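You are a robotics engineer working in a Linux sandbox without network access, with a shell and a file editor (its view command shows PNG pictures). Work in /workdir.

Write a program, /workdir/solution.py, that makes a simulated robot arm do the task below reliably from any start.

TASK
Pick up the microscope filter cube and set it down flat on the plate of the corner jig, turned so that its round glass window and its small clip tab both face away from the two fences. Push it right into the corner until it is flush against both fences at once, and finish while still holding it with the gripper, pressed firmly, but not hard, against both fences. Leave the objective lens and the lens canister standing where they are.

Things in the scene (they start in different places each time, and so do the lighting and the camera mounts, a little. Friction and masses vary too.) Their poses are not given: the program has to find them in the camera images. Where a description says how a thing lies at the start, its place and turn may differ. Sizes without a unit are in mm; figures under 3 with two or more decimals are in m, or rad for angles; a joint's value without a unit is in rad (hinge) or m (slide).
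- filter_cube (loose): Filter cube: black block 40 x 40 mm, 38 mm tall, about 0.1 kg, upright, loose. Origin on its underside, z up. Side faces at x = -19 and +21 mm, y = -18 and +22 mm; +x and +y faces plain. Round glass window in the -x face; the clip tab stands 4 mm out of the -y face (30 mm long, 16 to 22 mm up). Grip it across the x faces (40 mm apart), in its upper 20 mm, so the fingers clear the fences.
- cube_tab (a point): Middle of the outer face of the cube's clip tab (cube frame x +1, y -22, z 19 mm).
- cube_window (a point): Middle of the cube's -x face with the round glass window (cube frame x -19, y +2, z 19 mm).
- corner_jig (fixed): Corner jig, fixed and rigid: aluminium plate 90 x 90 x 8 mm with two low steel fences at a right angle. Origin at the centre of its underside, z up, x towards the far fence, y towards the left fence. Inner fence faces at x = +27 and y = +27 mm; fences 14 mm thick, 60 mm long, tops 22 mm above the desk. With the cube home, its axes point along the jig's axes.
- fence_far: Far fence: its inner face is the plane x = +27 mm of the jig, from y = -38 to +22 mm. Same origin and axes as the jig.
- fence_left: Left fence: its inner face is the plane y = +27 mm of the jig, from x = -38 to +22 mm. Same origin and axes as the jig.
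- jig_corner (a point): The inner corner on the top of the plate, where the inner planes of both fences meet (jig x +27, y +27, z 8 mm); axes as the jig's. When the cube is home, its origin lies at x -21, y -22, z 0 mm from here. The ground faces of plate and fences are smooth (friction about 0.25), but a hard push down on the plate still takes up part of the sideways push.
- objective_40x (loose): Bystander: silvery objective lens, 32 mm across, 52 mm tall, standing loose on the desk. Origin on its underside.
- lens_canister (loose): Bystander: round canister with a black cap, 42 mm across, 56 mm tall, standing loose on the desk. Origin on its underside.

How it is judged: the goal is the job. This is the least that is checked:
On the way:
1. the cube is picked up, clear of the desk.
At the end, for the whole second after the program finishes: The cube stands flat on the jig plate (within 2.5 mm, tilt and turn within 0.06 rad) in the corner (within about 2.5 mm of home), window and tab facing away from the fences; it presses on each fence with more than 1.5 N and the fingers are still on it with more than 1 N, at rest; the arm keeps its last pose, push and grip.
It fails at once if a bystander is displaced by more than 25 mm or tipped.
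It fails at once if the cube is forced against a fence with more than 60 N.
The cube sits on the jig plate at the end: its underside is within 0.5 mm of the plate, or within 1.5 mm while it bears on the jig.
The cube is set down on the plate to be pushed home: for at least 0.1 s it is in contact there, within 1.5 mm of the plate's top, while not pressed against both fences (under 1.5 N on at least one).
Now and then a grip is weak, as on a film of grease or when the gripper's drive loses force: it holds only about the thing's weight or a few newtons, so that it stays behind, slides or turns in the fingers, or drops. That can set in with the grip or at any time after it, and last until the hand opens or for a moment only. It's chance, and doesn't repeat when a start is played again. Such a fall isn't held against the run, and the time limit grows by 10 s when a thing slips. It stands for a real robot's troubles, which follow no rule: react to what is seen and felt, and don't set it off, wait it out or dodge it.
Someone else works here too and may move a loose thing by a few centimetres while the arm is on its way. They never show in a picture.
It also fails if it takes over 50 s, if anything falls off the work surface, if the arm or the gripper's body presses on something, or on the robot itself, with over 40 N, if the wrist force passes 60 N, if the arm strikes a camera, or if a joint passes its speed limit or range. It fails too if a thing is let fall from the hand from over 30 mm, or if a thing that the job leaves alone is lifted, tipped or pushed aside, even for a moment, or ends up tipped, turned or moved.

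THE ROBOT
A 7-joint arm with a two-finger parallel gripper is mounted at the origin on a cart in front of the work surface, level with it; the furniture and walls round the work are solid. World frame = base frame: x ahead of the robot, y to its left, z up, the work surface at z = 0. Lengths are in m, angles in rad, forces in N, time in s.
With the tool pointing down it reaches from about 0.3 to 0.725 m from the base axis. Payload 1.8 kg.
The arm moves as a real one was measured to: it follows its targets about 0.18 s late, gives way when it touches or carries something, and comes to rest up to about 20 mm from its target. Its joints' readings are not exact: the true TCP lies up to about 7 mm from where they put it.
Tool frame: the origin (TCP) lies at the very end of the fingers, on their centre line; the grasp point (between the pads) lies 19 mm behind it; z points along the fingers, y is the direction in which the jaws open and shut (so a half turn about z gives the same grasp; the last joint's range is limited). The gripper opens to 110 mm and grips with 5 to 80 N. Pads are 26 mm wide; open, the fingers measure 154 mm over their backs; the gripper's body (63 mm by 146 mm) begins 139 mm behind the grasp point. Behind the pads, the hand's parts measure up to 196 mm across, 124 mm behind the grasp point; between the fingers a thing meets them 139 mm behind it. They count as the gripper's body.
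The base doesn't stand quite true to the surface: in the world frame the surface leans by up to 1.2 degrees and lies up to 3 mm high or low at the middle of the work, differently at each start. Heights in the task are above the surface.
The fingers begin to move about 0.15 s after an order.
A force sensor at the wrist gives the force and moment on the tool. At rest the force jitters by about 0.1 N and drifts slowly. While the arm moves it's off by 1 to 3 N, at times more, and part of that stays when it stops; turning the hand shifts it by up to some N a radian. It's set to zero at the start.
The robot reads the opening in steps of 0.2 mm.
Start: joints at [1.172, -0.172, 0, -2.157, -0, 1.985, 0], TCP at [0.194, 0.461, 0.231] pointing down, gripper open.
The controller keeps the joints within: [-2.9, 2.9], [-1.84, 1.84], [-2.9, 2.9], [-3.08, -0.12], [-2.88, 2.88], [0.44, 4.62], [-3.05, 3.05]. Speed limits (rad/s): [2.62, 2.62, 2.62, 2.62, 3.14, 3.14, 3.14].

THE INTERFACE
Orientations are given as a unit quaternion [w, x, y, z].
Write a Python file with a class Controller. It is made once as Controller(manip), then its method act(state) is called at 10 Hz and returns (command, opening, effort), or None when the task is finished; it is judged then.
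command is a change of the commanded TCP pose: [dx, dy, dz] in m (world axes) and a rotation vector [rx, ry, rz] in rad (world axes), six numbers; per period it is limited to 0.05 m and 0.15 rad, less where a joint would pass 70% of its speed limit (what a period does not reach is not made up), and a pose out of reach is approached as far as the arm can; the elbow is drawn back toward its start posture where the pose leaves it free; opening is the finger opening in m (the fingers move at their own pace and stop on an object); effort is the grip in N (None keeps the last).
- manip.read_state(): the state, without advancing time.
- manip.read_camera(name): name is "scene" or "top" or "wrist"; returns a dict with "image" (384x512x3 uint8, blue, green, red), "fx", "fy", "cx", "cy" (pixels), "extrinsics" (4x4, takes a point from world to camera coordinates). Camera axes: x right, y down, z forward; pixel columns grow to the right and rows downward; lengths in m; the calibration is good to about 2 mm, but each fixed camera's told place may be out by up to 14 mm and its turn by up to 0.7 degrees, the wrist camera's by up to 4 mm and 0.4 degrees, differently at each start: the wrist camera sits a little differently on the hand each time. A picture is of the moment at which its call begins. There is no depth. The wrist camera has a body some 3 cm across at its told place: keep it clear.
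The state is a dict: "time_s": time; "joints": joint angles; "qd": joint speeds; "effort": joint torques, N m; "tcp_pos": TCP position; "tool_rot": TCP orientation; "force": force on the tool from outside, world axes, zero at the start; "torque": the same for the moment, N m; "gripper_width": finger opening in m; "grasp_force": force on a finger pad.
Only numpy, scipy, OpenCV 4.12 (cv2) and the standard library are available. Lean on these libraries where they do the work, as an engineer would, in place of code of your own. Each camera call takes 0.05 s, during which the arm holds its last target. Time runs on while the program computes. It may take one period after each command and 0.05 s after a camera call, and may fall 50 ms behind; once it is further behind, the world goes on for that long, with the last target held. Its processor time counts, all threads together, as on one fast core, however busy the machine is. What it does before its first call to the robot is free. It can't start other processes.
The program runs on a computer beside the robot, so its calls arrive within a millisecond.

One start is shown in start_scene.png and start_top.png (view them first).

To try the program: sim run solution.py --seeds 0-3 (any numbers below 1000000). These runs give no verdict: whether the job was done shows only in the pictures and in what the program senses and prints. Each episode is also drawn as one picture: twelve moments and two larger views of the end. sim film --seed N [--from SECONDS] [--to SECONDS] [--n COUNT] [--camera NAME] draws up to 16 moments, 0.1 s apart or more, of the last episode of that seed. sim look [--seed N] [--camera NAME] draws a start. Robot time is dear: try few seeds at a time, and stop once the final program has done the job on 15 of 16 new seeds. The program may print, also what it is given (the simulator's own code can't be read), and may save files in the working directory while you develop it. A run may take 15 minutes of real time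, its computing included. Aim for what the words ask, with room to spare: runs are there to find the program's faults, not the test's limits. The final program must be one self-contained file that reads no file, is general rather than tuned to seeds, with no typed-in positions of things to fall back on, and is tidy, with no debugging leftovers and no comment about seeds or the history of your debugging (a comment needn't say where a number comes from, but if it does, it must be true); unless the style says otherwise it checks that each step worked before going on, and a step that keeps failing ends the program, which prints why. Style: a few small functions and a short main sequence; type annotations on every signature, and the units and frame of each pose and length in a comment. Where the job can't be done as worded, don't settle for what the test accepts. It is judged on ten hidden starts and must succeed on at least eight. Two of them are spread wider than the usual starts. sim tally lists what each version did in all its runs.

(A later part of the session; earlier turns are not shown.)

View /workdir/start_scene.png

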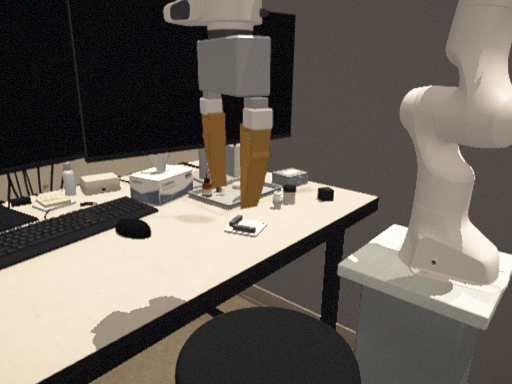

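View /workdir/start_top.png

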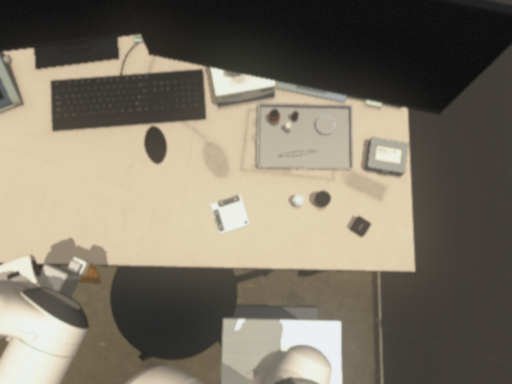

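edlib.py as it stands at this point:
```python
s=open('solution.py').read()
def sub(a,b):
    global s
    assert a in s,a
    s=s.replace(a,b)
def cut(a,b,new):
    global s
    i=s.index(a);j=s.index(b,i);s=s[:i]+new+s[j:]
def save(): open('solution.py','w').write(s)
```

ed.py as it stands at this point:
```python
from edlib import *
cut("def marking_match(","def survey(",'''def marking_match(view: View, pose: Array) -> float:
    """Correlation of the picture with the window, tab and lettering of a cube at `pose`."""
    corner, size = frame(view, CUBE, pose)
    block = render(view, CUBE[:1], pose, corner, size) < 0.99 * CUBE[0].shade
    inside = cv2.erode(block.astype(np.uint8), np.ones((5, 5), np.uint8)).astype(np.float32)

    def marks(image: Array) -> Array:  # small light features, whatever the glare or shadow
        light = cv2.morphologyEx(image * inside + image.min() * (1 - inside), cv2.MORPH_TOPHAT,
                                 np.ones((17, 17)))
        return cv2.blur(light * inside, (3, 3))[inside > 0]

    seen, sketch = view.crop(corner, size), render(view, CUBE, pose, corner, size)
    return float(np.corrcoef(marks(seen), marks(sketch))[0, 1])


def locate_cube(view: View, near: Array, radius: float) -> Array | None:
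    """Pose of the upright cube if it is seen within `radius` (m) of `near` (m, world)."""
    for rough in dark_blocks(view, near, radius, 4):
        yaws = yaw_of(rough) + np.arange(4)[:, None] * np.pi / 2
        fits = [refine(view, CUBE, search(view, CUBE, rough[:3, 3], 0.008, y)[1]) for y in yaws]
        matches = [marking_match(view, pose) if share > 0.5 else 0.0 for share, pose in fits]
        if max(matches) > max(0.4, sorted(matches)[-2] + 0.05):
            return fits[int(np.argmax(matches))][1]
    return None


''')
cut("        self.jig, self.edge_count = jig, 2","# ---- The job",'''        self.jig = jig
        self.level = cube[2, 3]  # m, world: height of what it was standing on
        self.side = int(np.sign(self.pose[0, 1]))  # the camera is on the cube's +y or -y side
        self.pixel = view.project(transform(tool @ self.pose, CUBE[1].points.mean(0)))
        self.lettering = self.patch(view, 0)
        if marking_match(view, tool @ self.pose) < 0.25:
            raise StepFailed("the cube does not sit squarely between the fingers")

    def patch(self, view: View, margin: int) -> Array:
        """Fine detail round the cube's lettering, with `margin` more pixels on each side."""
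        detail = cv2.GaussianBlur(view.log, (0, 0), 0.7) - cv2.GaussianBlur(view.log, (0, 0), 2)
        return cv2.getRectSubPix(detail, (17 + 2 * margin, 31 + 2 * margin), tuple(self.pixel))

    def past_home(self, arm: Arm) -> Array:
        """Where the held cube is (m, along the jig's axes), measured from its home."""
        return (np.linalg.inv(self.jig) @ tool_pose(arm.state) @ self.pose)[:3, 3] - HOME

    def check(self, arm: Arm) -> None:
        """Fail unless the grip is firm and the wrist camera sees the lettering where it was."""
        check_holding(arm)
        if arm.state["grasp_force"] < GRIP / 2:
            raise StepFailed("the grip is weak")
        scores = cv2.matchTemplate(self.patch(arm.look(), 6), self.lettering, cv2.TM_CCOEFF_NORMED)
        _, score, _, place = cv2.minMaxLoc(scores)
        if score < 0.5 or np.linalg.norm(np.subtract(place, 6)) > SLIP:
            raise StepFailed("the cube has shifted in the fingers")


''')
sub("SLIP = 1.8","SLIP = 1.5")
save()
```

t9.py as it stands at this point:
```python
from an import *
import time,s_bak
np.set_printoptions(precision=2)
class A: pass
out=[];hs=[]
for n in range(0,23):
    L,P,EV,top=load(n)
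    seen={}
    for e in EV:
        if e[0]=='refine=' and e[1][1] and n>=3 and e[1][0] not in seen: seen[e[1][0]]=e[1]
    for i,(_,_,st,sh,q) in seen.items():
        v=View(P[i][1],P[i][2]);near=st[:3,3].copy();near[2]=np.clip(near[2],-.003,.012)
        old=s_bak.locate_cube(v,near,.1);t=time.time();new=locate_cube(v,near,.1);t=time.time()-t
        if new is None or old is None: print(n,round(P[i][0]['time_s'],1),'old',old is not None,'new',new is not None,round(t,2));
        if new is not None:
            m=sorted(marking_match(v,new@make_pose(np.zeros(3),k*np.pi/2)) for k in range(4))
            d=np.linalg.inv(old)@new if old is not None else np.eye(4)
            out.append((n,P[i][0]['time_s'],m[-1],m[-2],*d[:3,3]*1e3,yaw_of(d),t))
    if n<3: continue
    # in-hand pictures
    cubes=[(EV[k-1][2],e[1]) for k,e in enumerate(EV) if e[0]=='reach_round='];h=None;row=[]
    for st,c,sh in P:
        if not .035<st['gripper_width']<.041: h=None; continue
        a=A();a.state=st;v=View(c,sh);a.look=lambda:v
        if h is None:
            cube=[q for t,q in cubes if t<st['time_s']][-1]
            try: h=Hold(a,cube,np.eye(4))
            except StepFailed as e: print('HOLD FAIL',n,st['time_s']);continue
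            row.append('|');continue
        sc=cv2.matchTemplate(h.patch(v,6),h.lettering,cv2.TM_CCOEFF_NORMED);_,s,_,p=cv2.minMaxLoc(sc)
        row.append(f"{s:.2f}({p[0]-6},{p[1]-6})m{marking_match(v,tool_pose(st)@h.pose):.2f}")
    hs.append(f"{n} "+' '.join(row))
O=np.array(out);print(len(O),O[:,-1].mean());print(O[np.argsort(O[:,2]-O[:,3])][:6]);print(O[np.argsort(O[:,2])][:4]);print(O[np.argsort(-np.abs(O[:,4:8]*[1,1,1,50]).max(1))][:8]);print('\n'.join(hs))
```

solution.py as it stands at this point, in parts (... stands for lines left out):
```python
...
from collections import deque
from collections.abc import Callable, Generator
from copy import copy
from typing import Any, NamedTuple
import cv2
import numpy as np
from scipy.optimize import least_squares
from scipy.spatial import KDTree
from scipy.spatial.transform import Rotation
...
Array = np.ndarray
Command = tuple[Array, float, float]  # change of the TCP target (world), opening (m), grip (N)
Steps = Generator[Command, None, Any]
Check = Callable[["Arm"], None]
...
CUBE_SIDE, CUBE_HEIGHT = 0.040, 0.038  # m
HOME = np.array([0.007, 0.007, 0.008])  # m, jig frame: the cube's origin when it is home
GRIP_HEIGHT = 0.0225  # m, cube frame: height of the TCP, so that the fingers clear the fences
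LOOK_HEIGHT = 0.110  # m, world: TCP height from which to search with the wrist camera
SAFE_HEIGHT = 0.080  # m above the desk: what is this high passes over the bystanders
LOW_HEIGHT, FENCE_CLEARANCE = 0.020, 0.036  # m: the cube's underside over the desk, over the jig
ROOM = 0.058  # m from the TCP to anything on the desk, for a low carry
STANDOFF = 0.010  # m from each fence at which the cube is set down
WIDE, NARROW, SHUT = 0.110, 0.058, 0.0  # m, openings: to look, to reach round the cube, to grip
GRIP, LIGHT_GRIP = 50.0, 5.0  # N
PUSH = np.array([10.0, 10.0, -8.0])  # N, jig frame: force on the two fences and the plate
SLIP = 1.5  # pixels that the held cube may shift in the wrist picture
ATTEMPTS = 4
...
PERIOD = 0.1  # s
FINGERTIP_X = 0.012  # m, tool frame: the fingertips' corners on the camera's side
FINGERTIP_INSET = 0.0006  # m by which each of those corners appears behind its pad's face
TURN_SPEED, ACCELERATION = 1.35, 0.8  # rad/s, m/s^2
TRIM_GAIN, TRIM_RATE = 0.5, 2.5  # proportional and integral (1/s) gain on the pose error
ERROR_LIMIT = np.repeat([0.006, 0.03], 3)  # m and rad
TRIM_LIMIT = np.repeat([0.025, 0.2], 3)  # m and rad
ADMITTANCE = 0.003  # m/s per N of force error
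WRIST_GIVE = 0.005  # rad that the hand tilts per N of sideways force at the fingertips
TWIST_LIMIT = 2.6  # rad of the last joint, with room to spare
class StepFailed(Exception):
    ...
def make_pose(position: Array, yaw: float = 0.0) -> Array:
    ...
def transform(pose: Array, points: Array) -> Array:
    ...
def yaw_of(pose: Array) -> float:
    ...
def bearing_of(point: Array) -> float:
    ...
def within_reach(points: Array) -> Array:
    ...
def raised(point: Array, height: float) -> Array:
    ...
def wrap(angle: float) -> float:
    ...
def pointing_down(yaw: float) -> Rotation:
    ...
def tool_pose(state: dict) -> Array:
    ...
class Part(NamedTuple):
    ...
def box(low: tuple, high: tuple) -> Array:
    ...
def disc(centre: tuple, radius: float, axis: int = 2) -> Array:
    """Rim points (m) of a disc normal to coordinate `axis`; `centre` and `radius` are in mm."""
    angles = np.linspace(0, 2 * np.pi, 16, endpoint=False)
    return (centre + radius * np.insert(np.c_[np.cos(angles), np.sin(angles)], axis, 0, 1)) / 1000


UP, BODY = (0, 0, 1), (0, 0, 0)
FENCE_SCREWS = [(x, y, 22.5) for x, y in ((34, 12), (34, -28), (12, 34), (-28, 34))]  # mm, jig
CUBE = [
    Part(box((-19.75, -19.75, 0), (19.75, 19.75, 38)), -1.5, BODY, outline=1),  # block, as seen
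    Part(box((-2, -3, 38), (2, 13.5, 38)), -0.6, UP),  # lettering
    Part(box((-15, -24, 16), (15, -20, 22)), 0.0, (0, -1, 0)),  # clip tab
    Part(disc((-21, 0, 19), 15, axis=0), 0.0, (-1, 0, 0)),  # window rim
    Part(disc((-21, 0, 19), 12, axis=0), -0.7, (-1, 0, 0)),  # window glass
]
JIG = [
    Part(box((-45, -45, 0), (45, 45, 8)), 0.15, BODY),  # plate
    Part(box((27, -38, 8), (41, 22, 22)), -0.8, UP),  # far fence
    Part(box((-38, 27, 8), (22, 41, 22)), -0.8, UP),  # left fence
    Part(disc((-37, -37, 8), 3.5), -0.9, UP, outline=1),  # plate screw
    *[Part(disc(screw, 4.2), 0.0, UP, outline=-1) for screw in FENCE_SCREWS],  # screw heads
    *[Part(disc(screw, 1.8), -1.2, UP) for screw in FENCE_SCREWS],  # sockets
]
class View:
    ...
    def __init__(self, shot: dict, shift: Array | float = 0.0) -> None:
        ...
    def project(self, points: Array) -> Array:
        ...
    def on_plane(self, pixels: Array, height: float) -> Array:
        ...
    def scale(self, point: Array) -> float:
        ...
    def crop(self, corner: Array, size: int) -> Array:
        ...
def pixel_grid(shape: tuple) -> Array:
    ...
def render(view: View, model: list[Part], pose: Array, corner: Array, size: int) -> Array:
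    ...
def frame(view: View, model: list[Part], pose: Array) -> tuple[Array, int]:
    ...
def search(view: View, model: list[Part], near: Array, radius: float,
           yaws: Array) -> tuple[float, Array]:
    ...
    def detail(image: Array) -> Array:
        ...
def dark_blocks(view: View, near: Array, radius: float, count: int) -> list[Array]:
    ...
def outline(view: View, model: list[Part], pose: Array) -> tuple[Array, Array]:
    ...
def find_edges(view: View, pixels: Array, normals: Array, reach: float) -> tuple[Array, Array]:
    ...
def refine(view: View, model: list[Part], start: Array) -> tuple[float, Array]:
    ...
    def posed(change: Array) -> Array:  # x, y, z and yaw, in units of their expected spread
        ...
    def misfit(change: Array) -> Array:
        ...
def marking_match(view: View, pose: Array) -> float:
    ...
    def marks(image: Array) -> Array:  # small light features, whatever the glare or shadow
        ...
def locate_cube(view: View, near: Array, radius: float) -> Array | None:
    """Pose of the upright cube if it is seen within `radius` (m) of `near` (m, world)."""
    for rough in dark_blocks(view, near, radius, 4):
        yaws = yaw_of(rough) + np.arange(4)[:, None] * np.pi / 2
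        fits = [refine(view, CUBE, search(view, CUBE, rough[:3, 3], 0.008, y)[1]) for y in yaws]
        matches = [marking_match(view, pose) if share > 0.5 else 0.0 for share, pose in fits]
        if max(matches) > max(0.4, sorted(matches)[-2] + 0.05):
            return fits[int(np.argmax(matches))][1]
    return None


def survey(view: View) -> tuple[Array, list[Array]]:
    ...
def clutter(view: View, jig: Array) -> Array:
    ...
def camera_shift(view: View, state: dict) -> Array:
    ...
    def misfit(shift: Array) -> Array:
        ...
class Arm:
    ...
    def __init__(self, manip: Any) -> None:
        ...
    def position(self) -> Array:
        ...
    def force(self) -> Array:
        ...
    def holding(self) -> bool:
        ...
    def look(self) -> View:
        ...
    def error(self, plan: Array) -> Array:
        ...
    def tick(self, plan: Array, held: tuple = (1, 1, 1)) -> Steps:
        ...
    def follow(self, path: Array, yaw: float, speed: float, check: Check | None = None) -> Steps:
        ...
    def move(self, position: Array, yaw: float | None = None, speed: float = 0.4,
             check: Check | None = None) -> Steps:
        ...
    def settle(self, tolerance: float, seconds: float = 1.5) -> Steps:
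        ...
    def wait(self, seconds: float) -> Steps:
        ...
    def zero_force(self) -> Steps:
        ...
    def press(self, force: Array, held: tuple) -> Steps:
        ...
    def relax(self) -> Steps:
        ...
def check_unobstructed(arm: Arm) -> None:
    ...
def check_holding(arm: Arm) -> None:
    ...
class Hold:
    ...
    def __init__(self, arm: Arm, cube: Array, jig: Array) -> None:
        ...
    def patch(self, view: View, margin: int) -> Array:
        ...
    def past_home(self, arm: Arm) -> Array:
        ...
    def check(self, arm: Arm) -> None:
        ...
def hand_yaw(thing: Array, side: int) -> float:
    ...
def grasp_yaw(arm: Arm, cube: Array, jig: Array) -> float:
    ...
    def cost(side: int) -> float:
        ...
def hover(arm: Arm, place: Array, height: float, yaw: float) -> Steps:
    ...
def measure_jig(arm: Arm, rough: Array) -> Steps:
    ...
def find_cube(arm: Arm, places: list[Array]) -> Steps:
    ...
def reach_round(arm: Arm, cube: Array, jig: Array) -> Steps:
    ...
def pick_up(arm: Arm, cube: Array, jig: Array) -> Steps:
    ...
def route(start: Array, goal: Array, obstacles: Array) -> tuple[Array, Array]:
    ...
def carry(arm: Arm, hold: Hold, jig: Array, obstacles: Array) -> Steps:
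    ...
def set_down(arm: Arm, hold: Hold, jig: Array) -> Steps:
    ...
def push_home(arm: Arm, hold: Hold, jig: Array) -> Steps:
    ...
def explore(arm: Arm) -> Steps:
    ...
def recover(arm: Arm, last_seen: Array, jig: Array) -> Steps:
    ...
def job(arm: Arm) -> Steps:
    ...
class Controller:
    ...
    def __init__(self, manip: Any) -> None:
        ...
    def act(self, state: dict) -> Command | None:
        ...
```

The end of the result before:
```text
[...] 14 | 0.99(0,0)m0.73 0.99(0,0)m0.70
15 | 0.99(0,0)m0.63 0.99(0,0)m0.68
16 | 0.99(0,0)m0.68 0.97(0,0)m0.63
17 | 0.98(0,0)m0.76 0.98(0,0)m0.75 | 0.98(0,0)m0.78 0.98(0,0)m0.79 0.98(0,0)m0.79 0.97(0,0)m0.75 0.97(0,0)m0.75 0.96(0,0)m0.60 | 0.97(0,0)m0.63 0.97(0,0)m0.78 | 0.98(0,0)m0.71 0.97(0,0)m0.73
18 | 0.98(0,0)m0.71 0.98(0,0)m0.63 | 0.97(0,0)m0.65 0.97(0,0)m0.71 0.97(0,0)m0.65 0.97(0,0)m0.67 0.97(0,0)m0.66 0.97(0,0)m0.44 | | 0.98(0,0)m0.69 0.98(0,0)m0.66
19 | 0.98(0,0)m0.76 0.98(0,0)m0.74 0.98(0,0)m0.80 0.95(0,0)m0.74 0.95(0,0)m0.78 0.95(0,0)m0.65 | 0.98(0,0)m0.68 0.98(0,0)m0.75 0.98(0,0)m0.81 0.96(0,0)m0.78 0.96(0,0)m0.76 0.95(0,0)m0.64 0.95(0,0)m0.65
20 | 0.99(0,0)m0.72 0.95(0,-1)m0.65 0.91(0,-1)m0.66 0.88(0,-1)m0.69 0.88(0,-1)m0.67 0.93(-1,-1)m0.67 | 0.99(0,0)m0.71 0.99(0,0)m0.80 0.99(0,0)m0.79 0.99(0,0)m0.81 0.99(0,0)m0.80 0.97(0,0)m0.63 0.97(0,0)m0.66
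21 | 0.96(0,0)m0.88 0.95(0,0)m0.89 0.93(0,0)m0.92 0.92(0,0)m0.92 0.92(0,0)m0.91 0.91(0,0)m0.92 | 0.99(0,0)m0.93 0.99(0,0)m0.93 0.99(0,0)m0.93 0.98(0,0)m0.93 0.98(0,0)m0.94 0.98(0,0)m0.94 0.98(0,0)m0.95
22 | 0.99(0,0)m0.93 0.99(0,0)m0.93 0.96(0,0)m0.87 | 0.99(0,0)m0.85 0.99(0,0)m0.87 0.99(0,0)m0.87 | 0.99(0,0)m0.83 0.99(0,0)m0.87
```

```bash
cd /workdir; cat > ed.py <<'E'
from edlib import *
cut("def marking_match(","def locate_cube(",'''def lettering_match(view: View, pose: Array) -> float:
    """Correlation of the picture with the top of a cube at `pose`. The lettering there lies
    towards the side opposite the tab, and shows which way the cube faces from any viewpoint."""
    grid = np.meshgrid(*[np.linspace(-0.017, 0.017, 35)] * 2)  # 1 mm apart, cube frame
    points = np.stack([*grid, np.full_like(grid[0], CUBE_HEIGHT)], -1)
    pixels = view.project(transform(pose, points)).astype(np.float32)
    top = cv2.remap(view.log, pixels, None, cv2.INTER_LINEAR, borderMode=cv2.BORDER_REPLICATE)
    light = cv2.morphologyEx(top, cv2.MORPH_TOPHAT, np.ones((9, 9)))  # without glare and shadow
    expected = np.all((points >= LETTERING.min(0)) & (points <= LETTERING.max(0)), axis=-1)
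    return float(cv2.matchTemplate(cv2.blur(light, (3, 3)), expected.astype(np.float32),
                                   cv2.TM_CCOEFF_NORMED)[0, 0])


''')
sub("CUBE = [","LETTERING = box((-2.5, -3.5, 37.5), (2.5, 13.5, 38.5))  # m, cube frame\nCUBE = [")
sub("Part(box((-2, -3, 38), (2, 13.5, 38)), -0.6, UP),  # lettering","Part(LETTERING, -0.7, UP),")
sub("CUBE[1].points.mean(0)","LETTERING.mean(0)")
sub("marking_match","lettering_match")
sub("sorted(matches)[-2] + 0.05","sorted(matches)[-2] + 0.15")
sub("hold.pose) < 0.25" if False else "self.pose) < 0.25","self.pose) < 0.35")
save()
E
python3 ed.py; sed -i 's/marking_match/lettering_match/g' t9.py; sed -i 's/^    if n<3: continue/    if n<3: continue/' t9.py; python3 t9.py | grep -v "old False new False"
```

```text
17 14.0 old False new True 0.16
22 35.2 old False new True 0.11
22 44.8 old False new True 0.12
100 0.11824596405029297
[[10.    8.65  0.74  0.44  0.   -0.   -0.    0.    0.1 ]
 [22.   19.43  0.77  0.46  0.    2.69 -0.08 -3.14  0.11]
 [22.   44.83  0.8   0.48  0.    0.    0.    0.    0.12]
 [22.   35.21  0.79  0.47  0.    0.    0.    0.    0.11]
 [20.    7.61  0.8   0.46 -0.    0.    0.    0.    0.14]
 [16.    7.38  0.79  0.46  0.   -0.   -0.    0.    0.1 ]]
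[[10.    4.65  0.69  0.35  0.02  0.   -0.08  0.    0.1 ]
 [16.    6.03  0.7   0.33 -0.    0.    0.   -0.    0.14]
 [20.    6.17  0.71  0.36 -0.   -0.    0.   -0.    0.15]
 [ 4.    4.46  0.73  0.34 -0.    0.   -0.    0.    0.09]]
[[22.   19.43  0.77  0.46  0.    2.69 -0.08 -3.14  0.11]
 [22.   19.77  0.78  0.44  0.01  2.84 -0.09 -3.14  0.1 ]
 [10.    4.65  0.69  0.35  0.02  0.   -0.08  0.    0.1 ]
 [19.   20.9   0.77  0.4   0.   -0.03 -0.08  0.    0.15]
 [18.   14.92  0.77  0.4  -0.    0.01  0.06 -0.    0.1 ]
 [12.    4.36  0.84  0.38 -0.01  0.01 -0.05  0.    0.09]
 [14.    3.56  0.76  0.4   0.01 -0.   -0.04 -0.    0.1 ]
 [20.   29.26  0.82  0.38 -0.   -0.01 -0.03  0.    0.16]]
3 | 0.97(0,0)m0.78 0.96(0,0)m0.77 0.93(0,0)m0.83 0.91(0,0)m0.82 0.91(0,0)m0.82
4 | 0.98(0,0)m0.67 0.97(0,0)m0.69 0.94(0,0)m0.66 0.92(0,0)m0.67 0.92(0,0)m0.65
5 | 0.99(0,0)m0.75 0.99(0,0)m0.76 0.93(0,0)m0.76 0.93(0,0)m0.79 0.93(0,0)m0.76
6 | 0.95(0,0)m0.75 0.95(0,0)m0.74 0.93(0,0)m0.79 0.91(0,0)m0.81 0.92(0,0)m0.78 0.92(0,0)m0.80
7 | 0.95(0,0)m0.73 0.94(0,0)m0.74 0.94(0,0)m0.78 0.95(0,0)m0.80 0.94(0,0)m0.78 0.94(0,0)m0.79
8 | 0.95(0,0)m0.81 0.94(0,0)m0.79 0.94(0,0)m0.78 0.93(0,0)m0.81 0.93(0,0)m0.80 0.95(0,0)m0.81
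9 | 0.97(0,0)m0.79 0.97(0,0)m0.82 0.98(0,0)m0.83 0.97(0,0)m0.83 0.98(0,0)m0.82 0.98(0,0)m0.82
10 | 0.94(0,0)m0.74 0.95(0,0)m0.74 0.93(0,0)m0.75 0.91(0,0)m0.77 0.92(0,0)m0.79 0.93(0,0)m0.74
11 | 0.96(0,0)m0.72 0.95(0,0)m0.77 0.94(0,0)m0.77 0.93(0,0)m0.76 0.94(0,0)m0.77 0.92(0,0)m0.75
12 | 0.95(0,0)m0.77 0.94(0,0)m0.73 0.94(0,0)m0.78 0.93(0,0)m0.80 0.93(0,0)m0.78 0.92(0,0)m0.80 0.91(0,0)m0.82 0.92(0,0)m0.80
13 | 0.98(0,0)m0.82 0.98(0,0)m0.78
14 | 0.99(0,0)m0.79 0.99(0,0)m0.81
15 | 0.99(0,0)m0.84 0.99(0,0)m0.83
16 | 0.99(0,0)m0.79 0.97(0,0)m0.81
17 | 0.98(0,0)m0.87 0.98(0,0)m0.86 | 0.97(0,0)m0.87 0.97(0,0)m0.86 0.97(0,0)m0.86 0.97(0,0)m0.86 0.97(0,0)m0.86 0.96(0,0)m0.86 | 0.97(0,0)m0.87 0.98(0,0)m0.85 | 0.98(0,0)m0.87 0.98(0,0)m0.87
18 | 0.98(0,0)m0.80 0.98(0,0)m0.79 | 0.97(0,0)m0.82 0.97(0,0)m0.79 0.98(0,0)m0.83 0.97(0,0)m0.83 0.97(0,0)m0.83 0.98(0,0)m0.83 | | 0.98(0,0)m0.85 0.98(0,0)m0.83
19 | 0.98(0,0)m0.86 0.98(0,0)m0.86 0.98(0,0)m0.87 0.96(0,0)m0.85 0.96(0,0)m0.85 0.96(0,0)m0.85 | 0.97(0,0)m0.87 0.98(0,0)m0.86 0.97(0,0)m0.87 0.95(0,0)m0.85 0.95(0,0)m0.84 0.94(0,0)m0.84 0.94(0,0)m0.86
20 | 0.98(0,0)m0.84 0.95(0,-1)m0.85 0.91(0,-1)m0.85 0.88(0,-1)m0.85 0.87(0,-1)m0.86 0.93(-1,-1)m0.87 | 0.99(0,0)m0.87 0.99(0,0)m0.86 0.99(0,0)m0.87 0.99(0,0)m0.87 0.99(0,0)m0.88 0.97(0,0)m0.87 0.97(0,0)m0.88
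21 | 0.97(0,0)m0.76 0.95(0,0)m0.76 0.94(0,0)m0.81 0.93(0,0)m0.84 0.93(0,0)m0.82 0.92(0,0)m0.84 | 0.99(0,0)m0.81 0.99(0,0)m0.79 0.99(0,0)m0.77 0.98(0,0)m0.81 0.98(0,0)m0.80 0.98(0,0)m0.81 0.98(0,0)m0.83
22 | 0.99(0,0)m0.82 0.99(0,0)m0.82 0.96(0,0)m0.84 | 0.99(0,0)m0.84 0.99(0,0)m0.85 0.99(0,0)m0.84 | 0.99(0,0)m0.84 0.99(0,0)m0.85
```

```bash
cd /workdir; sed -i 's/max(0.4, sorted(matches)/max(0.5, sorted(matches)/' solution.py; awk 'length>100' solution.py; sed -n '/^class Hold/,/def patch/p' solution.py; sim run solution.py --seeds 106 | grep -v drawn; sim run solution.py --seeds 200-207 | grep -v drawn
```

```text
class Hold:
    """How the cube sits in the hand, to tell later whether it has slipped."""

    def __init__(self, arm: Arm, cube: Array, jig: Array) -> None:
        """`cube` is the pose at which it has just been gripped, `jig` the jig's pose."""
        view, tool = arm.look(), tool_pose(arm.state)
        self.pose = np.linalg.inv(tool) @ cube  # in the tool frame
        self.pose[1, 3] = 0.0  # the jaws have centred it
        self.jig = jig
        self.level = cube[2, 3]  # m, world: height of what it was standing on
        self.side = int(np.sign(self.pose[0, 1]))  # the camera is on the cube's +y or -y side
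        self.pixel = view.project(transform(tool @ self.pose, LETTERING.mean(0)))
        self.lettering = self.patch(view, 0)
        if lettering_match(view, tool @ self.pose) < 0.35:
            raise StepFailed("the cube does not sit squarely between the fingers")

    def patch(self, view: View, margin: int) -> Array:
seed 106: ran (23.56 s, 0.21 s of it while the program computed)
  peaks (forces smoothed over 0.04 s; joint_speed as a share of its limit): {'wrist_N': 15.91, 'joint_speed': 0.47}
  printed:
    22.2 s: the cube is home, pressed with 9.7 N on the far fence and 9.0 N on the left one
1 run
seed 200: ran (24.5 s, 0.25 s of it while the program computed)
  peaks (forces smoothed over 0.04 s; joint_speed as a share of its limit): {'wrist_N': 16.43, 'joint_speed': 0.4}
  printed:
    23.1 s: the cube is home, pressed with 9.4 N on the far fence and 9.2 N on the left one
seed 201: ran (21.24 s, 0.29 s of it while the program computed)
  peaks (forces smoothed over 0.04 s; joint_speed as a share of its limit): {'wrist_N': 14.52, 'joint_speed': 0.48}
  printed:
    19.9 s: the cube is home, pressed with 8.8 N on the far fence and 8.6 N on the left one
seed 202: ran (22.48 s, 0.33 s of it while the program computed)
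  peaks (forces smoothed over 0.04 s; joint_speed as a share of its limit): {'wrist_N': 16.31, 'joint_speed': 0.39}
  printed:
    21.1 s: the cube is home, pressed with 8.9 N on the far fence and 8.6 N on the left one
seed 203: ran (21.99 s, 0.24 s of it while the program computed)
  peaks (forces smoothed over 0.04 s; joint_speed as a share of its limit): {'wrist_N': 15.44, 'joint_speed': 0.43}; upsets: ['filter_cube was moved 23 mm at 3.6 s']
  printed:
    20.6 s: the cube is home, pressed with 8.5 N on the far fence and 8.8 N on the left one
seed 204: ran (29.69 s, 0.44 s of it while the program computed)
  peaks (forces smoothed over 0.04 s; joint_speed as a share of its limit): {'wrist_N': 15.48, 'joint_speed': 0.43}
  printed:
    10.9 s: the cube has shifted in the fingers
    28.3 s: the cube is home, pressed with 9.0 N on the far fence and 9.0 N on the left one
seed 205: ran (19.2 s, 0.15 s of it while the program computed)
  peaks (forces smoothed over 0.04 s; joint_speed as a share of its limit): {'wrist_N': 14.72, 'joint_speed': 0.35}; upsets: ['filter_cube was moved 21 mm at 1.7 s']
  printed:
    17.9 s: the cube is home, pressed with 8.6 N on the far fence and 8.5 N on the left one
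seed 206: ran (22.62 s, 0.28 s of it while the program computed)
  peaks (forces smoothed over 0.04 s; joint_speed as a share of its limit): {'wrist_N': 14.83, 'joint_speed': 0.27}; upsets: ['filter_cube was moved 22 mm at 3.3 s']
  printed:
    21.3 s: the cube is home, pressed with 8.5 N on the far fence and 8.9 N on the left one
seed 207: ran (22.37 s, 0.33 s of it while the program computed)
  peaks (forces smoothed over 0.04 s; joint_speed as a share of its limit): {'wrist_N': 15.44, 'joint_speed': 0.49}; upsets: ['filter_cube was moved 16 mm at 1.8 s']
  printed:
    21.0 s: the cube is home, pressed with 9.2 N on the far fence and 8.9 N on the left one
8 run
```

```bash
cd /workdir; sim run solution.py --seeds 208-215 | grep -v drawn; sim film --seed 204 --from 9.4 --to 12.4 --n 8 --camera wrist; python3 - <<'E'
import cv2,numpy as np,glob
F=[sorted(glob.glob(f'pics/film_*_{s}.png'))[-1] for s in range(200,216)]
I=[cv2.imread(f)[675:] for f in F]
g=lambda i:(255*(i/255.)**.7).astype('u1')
W=[cv2.resize(g(i[160:350,200:440]),(384,304),interpolation=cv2.INTER_CUBIC) for i in I]
cv2.imwrite('m.png',np.vstack([np.hstack(W[i:i+4]) for i in range(0,16,4)]))
T=[cv2.resize(g(i[100:330,780:1120]),(384,260),interpolation=cv2.INTER_CUBIC) for i in I]
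cv2.imwrite('m2.png',np.vstack([np.hstack(T[i:i+4]) for i in range(0,16,4)]))
E
cp pics/part_*_204.png m3.png
```

View /workdir/m.png

View /workdir/m2.png

View /workdir/m3.png

```text
seed 208: ran (23.67 s, 0.33 s of it while the program computed)
  peaks (forces smoothed over 0.04 s; joint_speed as a share of its limit): {'wrist_N': 15.75, 'joint_speed': 0.41}
  printed:
    22.3 s: the cube is home, pressed with 9.1 N on the far fence and 8.6 N on the left one
seed 209: ran (21.98 s, 0.23 s of it while the program computed)
  peaks (forces smoothed over 0.04 s; joint_speed as a share of its limit): {'wrist_N': 15.27, 'joint_speed': 0.45}
  printed:
    20.6 s: the cube is home, pressed with 8.9 N on the far fence and 9.2 N on the left one
seed 210: ran (24.71 s, 0.26 s of it while the program computed)
  peaks (forces smoothed over 0.04 s; joint_speed as a share of its limit): {'wrist_N': 15.49, 'joint_speed': 0.27}; upsets: ['filter_cube was moved 23 mm at 3.7 s']
  printed:
    23.4 s: the cube is home, pressed with 9.2 N on the far fence and 9.0 N on the left one
seed 211: ran (22.87 s, 0.23 s of it while the program computed)
  peaks (forces smoothed over 0.04 s; joint_speed as a share of its limit): {'wrist_N': 17.58, 'joint_speed': 0.4}; upsets: ['filter_cube was moved 22 mm at 3.2 s']
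  printed:
    21.5 s: the cube is home, pressed with 9.2 N on the far fence and 9.3 N on the left one
seed 212: ran (22.73 s, 0.28 s of it while the program computed)
  peaks (forces smoothed over 0.04 s; joint_speed as a share of its limit): {'wrist_N': 14.95, 'joint_speed': 0.33}
  printed:
    21.4 s: the cube is home, pressed with 9.1 N on the far fence and 9.1 N on the left one
seed 213: ran (54.64 s, 0.64 s of it while the program computed)
  peaks (forces smoothed over 0.04 s; joint_speed as a share of its limit): {'wrist_N': 15.14, 'joint_speed': 0.42}
  printed:
    24.3 s: the grip is weak
    38.9 s: the cube has shifted in the fingers
    53.3 s: the cube is home, pressed with 8.7 N on the far fence and 8.5 N on the left one
seed 214: ran (23.29 s, 0.44 s of it while the program computed)
  peaks (forces smoothed over 0.04 s; joint_speed as a share of its limit): {'wrist_N': 15.8, 'joint_speed': 0.42}; upsets: ['filter_cube was moved 24 mm at 3.1 s']
  printed:
    21.9 s: the cube is home, pressed with 9.6 N on the far fence and 9.0 N on the left one
seed 215: ran (24.85 s, 0.3 s of it while the program computed)
  peaks (forces smoothed over 0.04 s; joint_speed as a share of its limit): {'wrist_N': 14.96, 'joint_speed': 0.33}; upsets: ['filter_cube was moved 25 mm at 3.7 s']
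  printed:
    23.5 s: the cube is home, pressed with 9.3 N on the far fence and 8.9 N on the left one
8 run
picture: /workdir/pics/part_2_204.png
```

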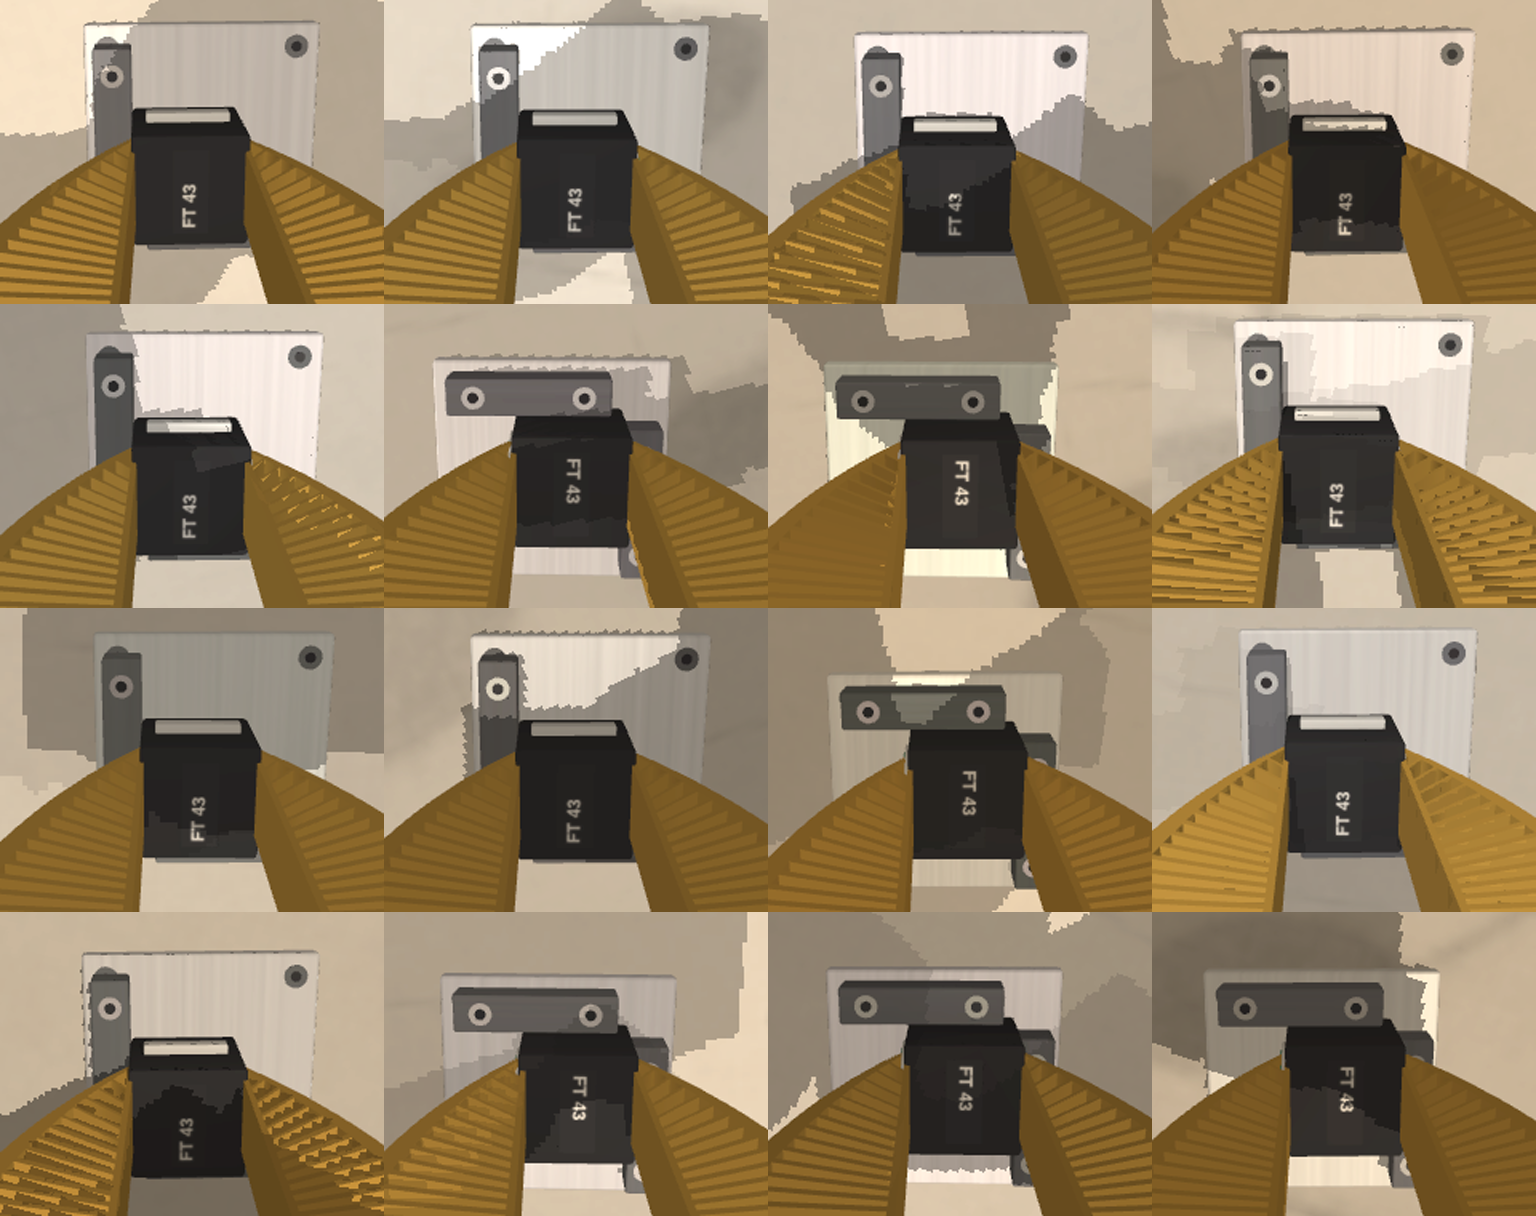

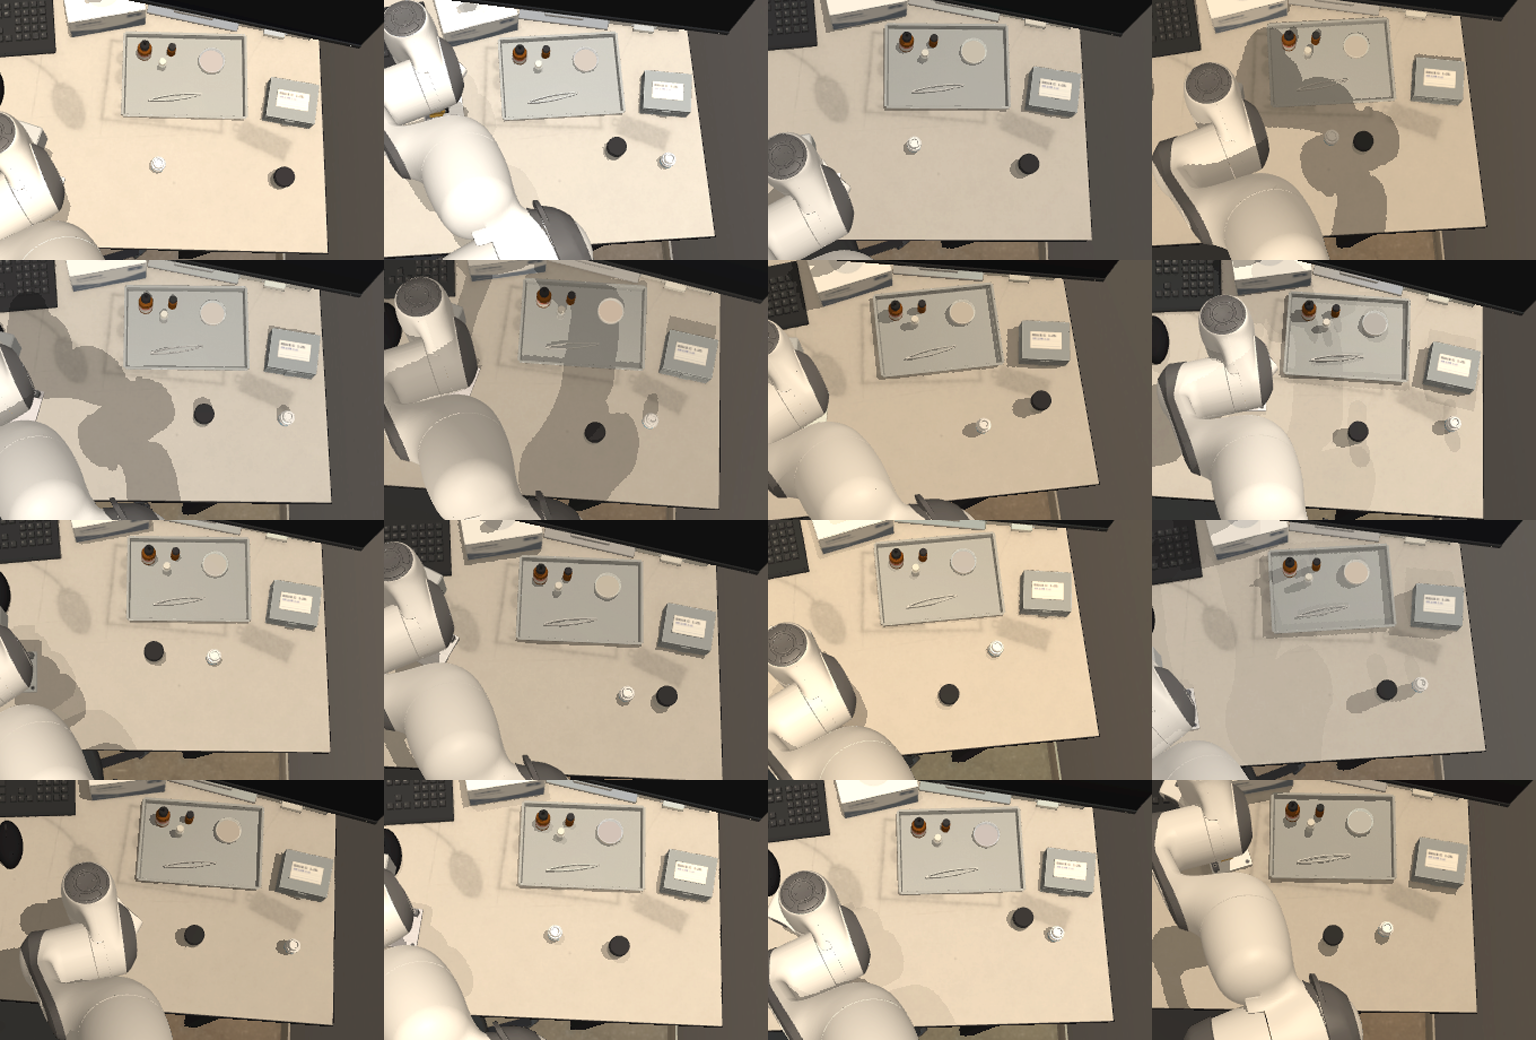

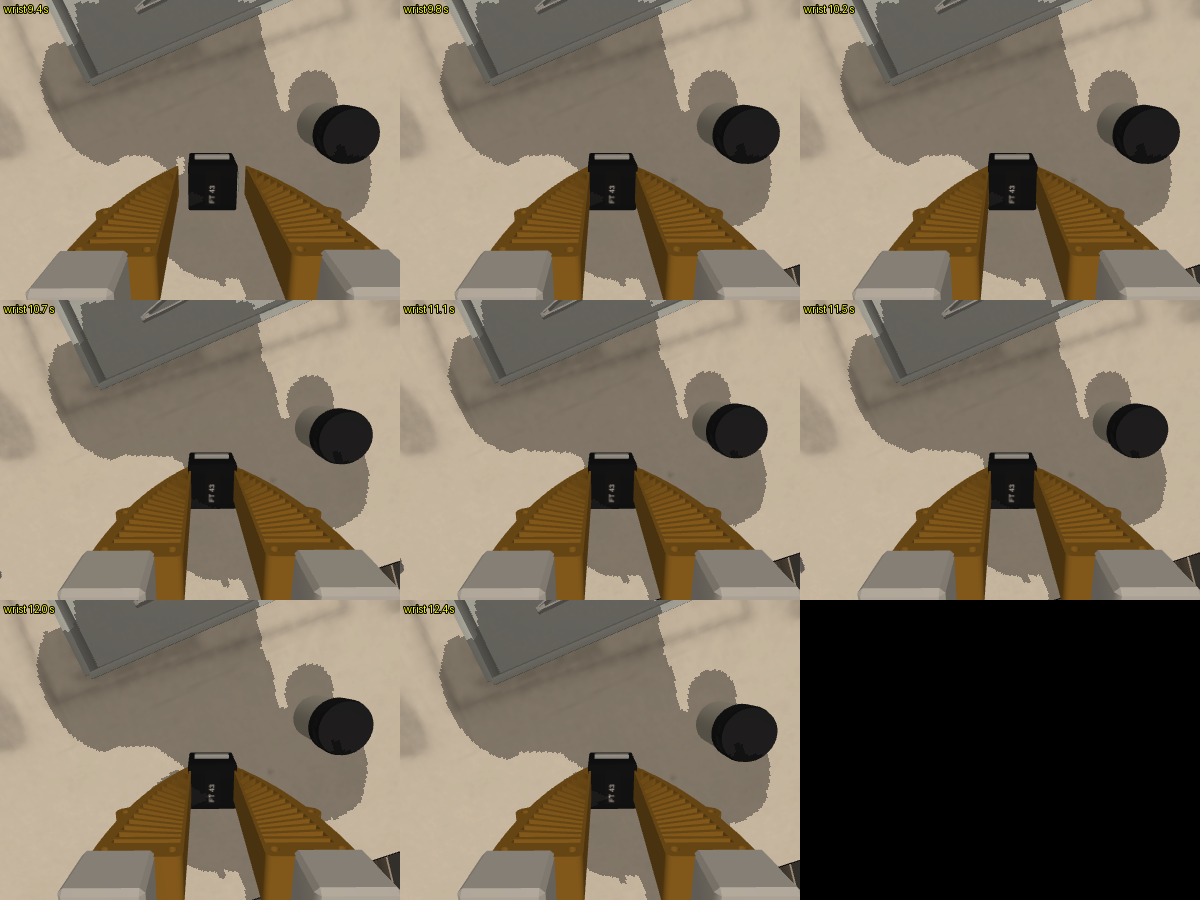

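```bash
cd /workdir; sim tally | tail -12; python3 - <<'E'
import ast,re
s=open('solution.py').read();t=ast.parse(s)
for n in ast.walk(t):
    if isinstance(n,ast.FunctionDef):
        if n.returns is None or any(a.annotation is None and a.arg!='self' for a in n.args.args): print('unannotated',n.name)
        if len(re.findall(r'\b'+n.name+r'\b',s))<2: print('unused',n.name)
for k in set(re.findall(r'\b[A-Z][A-Z_]{2,}\b',s)):
    if len(re.findall(r'\b'+k+r'\b',s))<2 and 'cv2.'+k not in s: print('once',k)
print(len(s.splitlines()),re.findall(r'seed|open\(|pickle|debug',s))
E
mkdir -p scratch; mv an.py dev.py e[01].py ed*.py kin.py mkdev.py s_bak.py t?.py v?.py *.txt m*.png d scratch/; ls
```

```text
version 3, dev.py: 2 runs, on seeds 0-1; peak wrist force 8 N, highest fall 0 mm, largest shift of a thing to be left alone 0 mm
version 4, dev.py: 3 runs, on seeds 0-2; peak wrist force 7 N, highest fall 0 mm, largest shift of a thing to be left alone 0 mm
version 5, dev.py: 3 runs, on seeds 0-2; peak wrist force 18 N, highest fall 0 mm, largest shift of a thing to be left alone 0 mm
version 6, dev.py: 6 runs, on seeds 3-8; peak wrist force 16 N, highest fall 0 mm, largest shift of a thing to be left alone 0 mm
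version 7, dev.py: 1 runs, on seeds 3; peak wrist force 17 N, highest fall 0 mm, largest shift of a thing to be left alone 0 mm
version 8, dev.py: 3 runs, on seeds 9-11; peak wrist force 2 N, highest fall 0 mm, largest shift of a thing to be left alone 0 mm
version 9, dev.py: 3 runs, on seeds 9-11; peak wrist force 23 N, highest fall 58 mm, largest shift of a thing to be left alone 82 mm
version 10, dev.py: 3 runs, on seeds 12-14; peak wrist force 17 N, highest fall 56 mm, largest shift of a thing to be left alone 0 mm
version 11, dev.py: 3 runs, on seeds 2,13-14; peak wrist force 15 N, highest fall 0 mm, largest shift of a thing to be left alone 0 mm
version 12, solution.py: 8 runs, on seeds 100-107; peak wrist force 16 N, highest fall 0 mm, largest shift of a thing to be left alone 0 mm
version 13, dev.py: 1 runs, on seeds 106; peak wrist force 8 N, highest fall 0 mm, largest shift of a thing to be left alone 0 mm
version 14, solution.py as it stands: 17 runs, on seeds 106,200-215; peak wrist force 18 N, highest fall 0 mm, largest shift of a thing to be left alone 1 mm
unused act
785 []
pics
scratch
solution.py
start_scene.png
start_top.png
```

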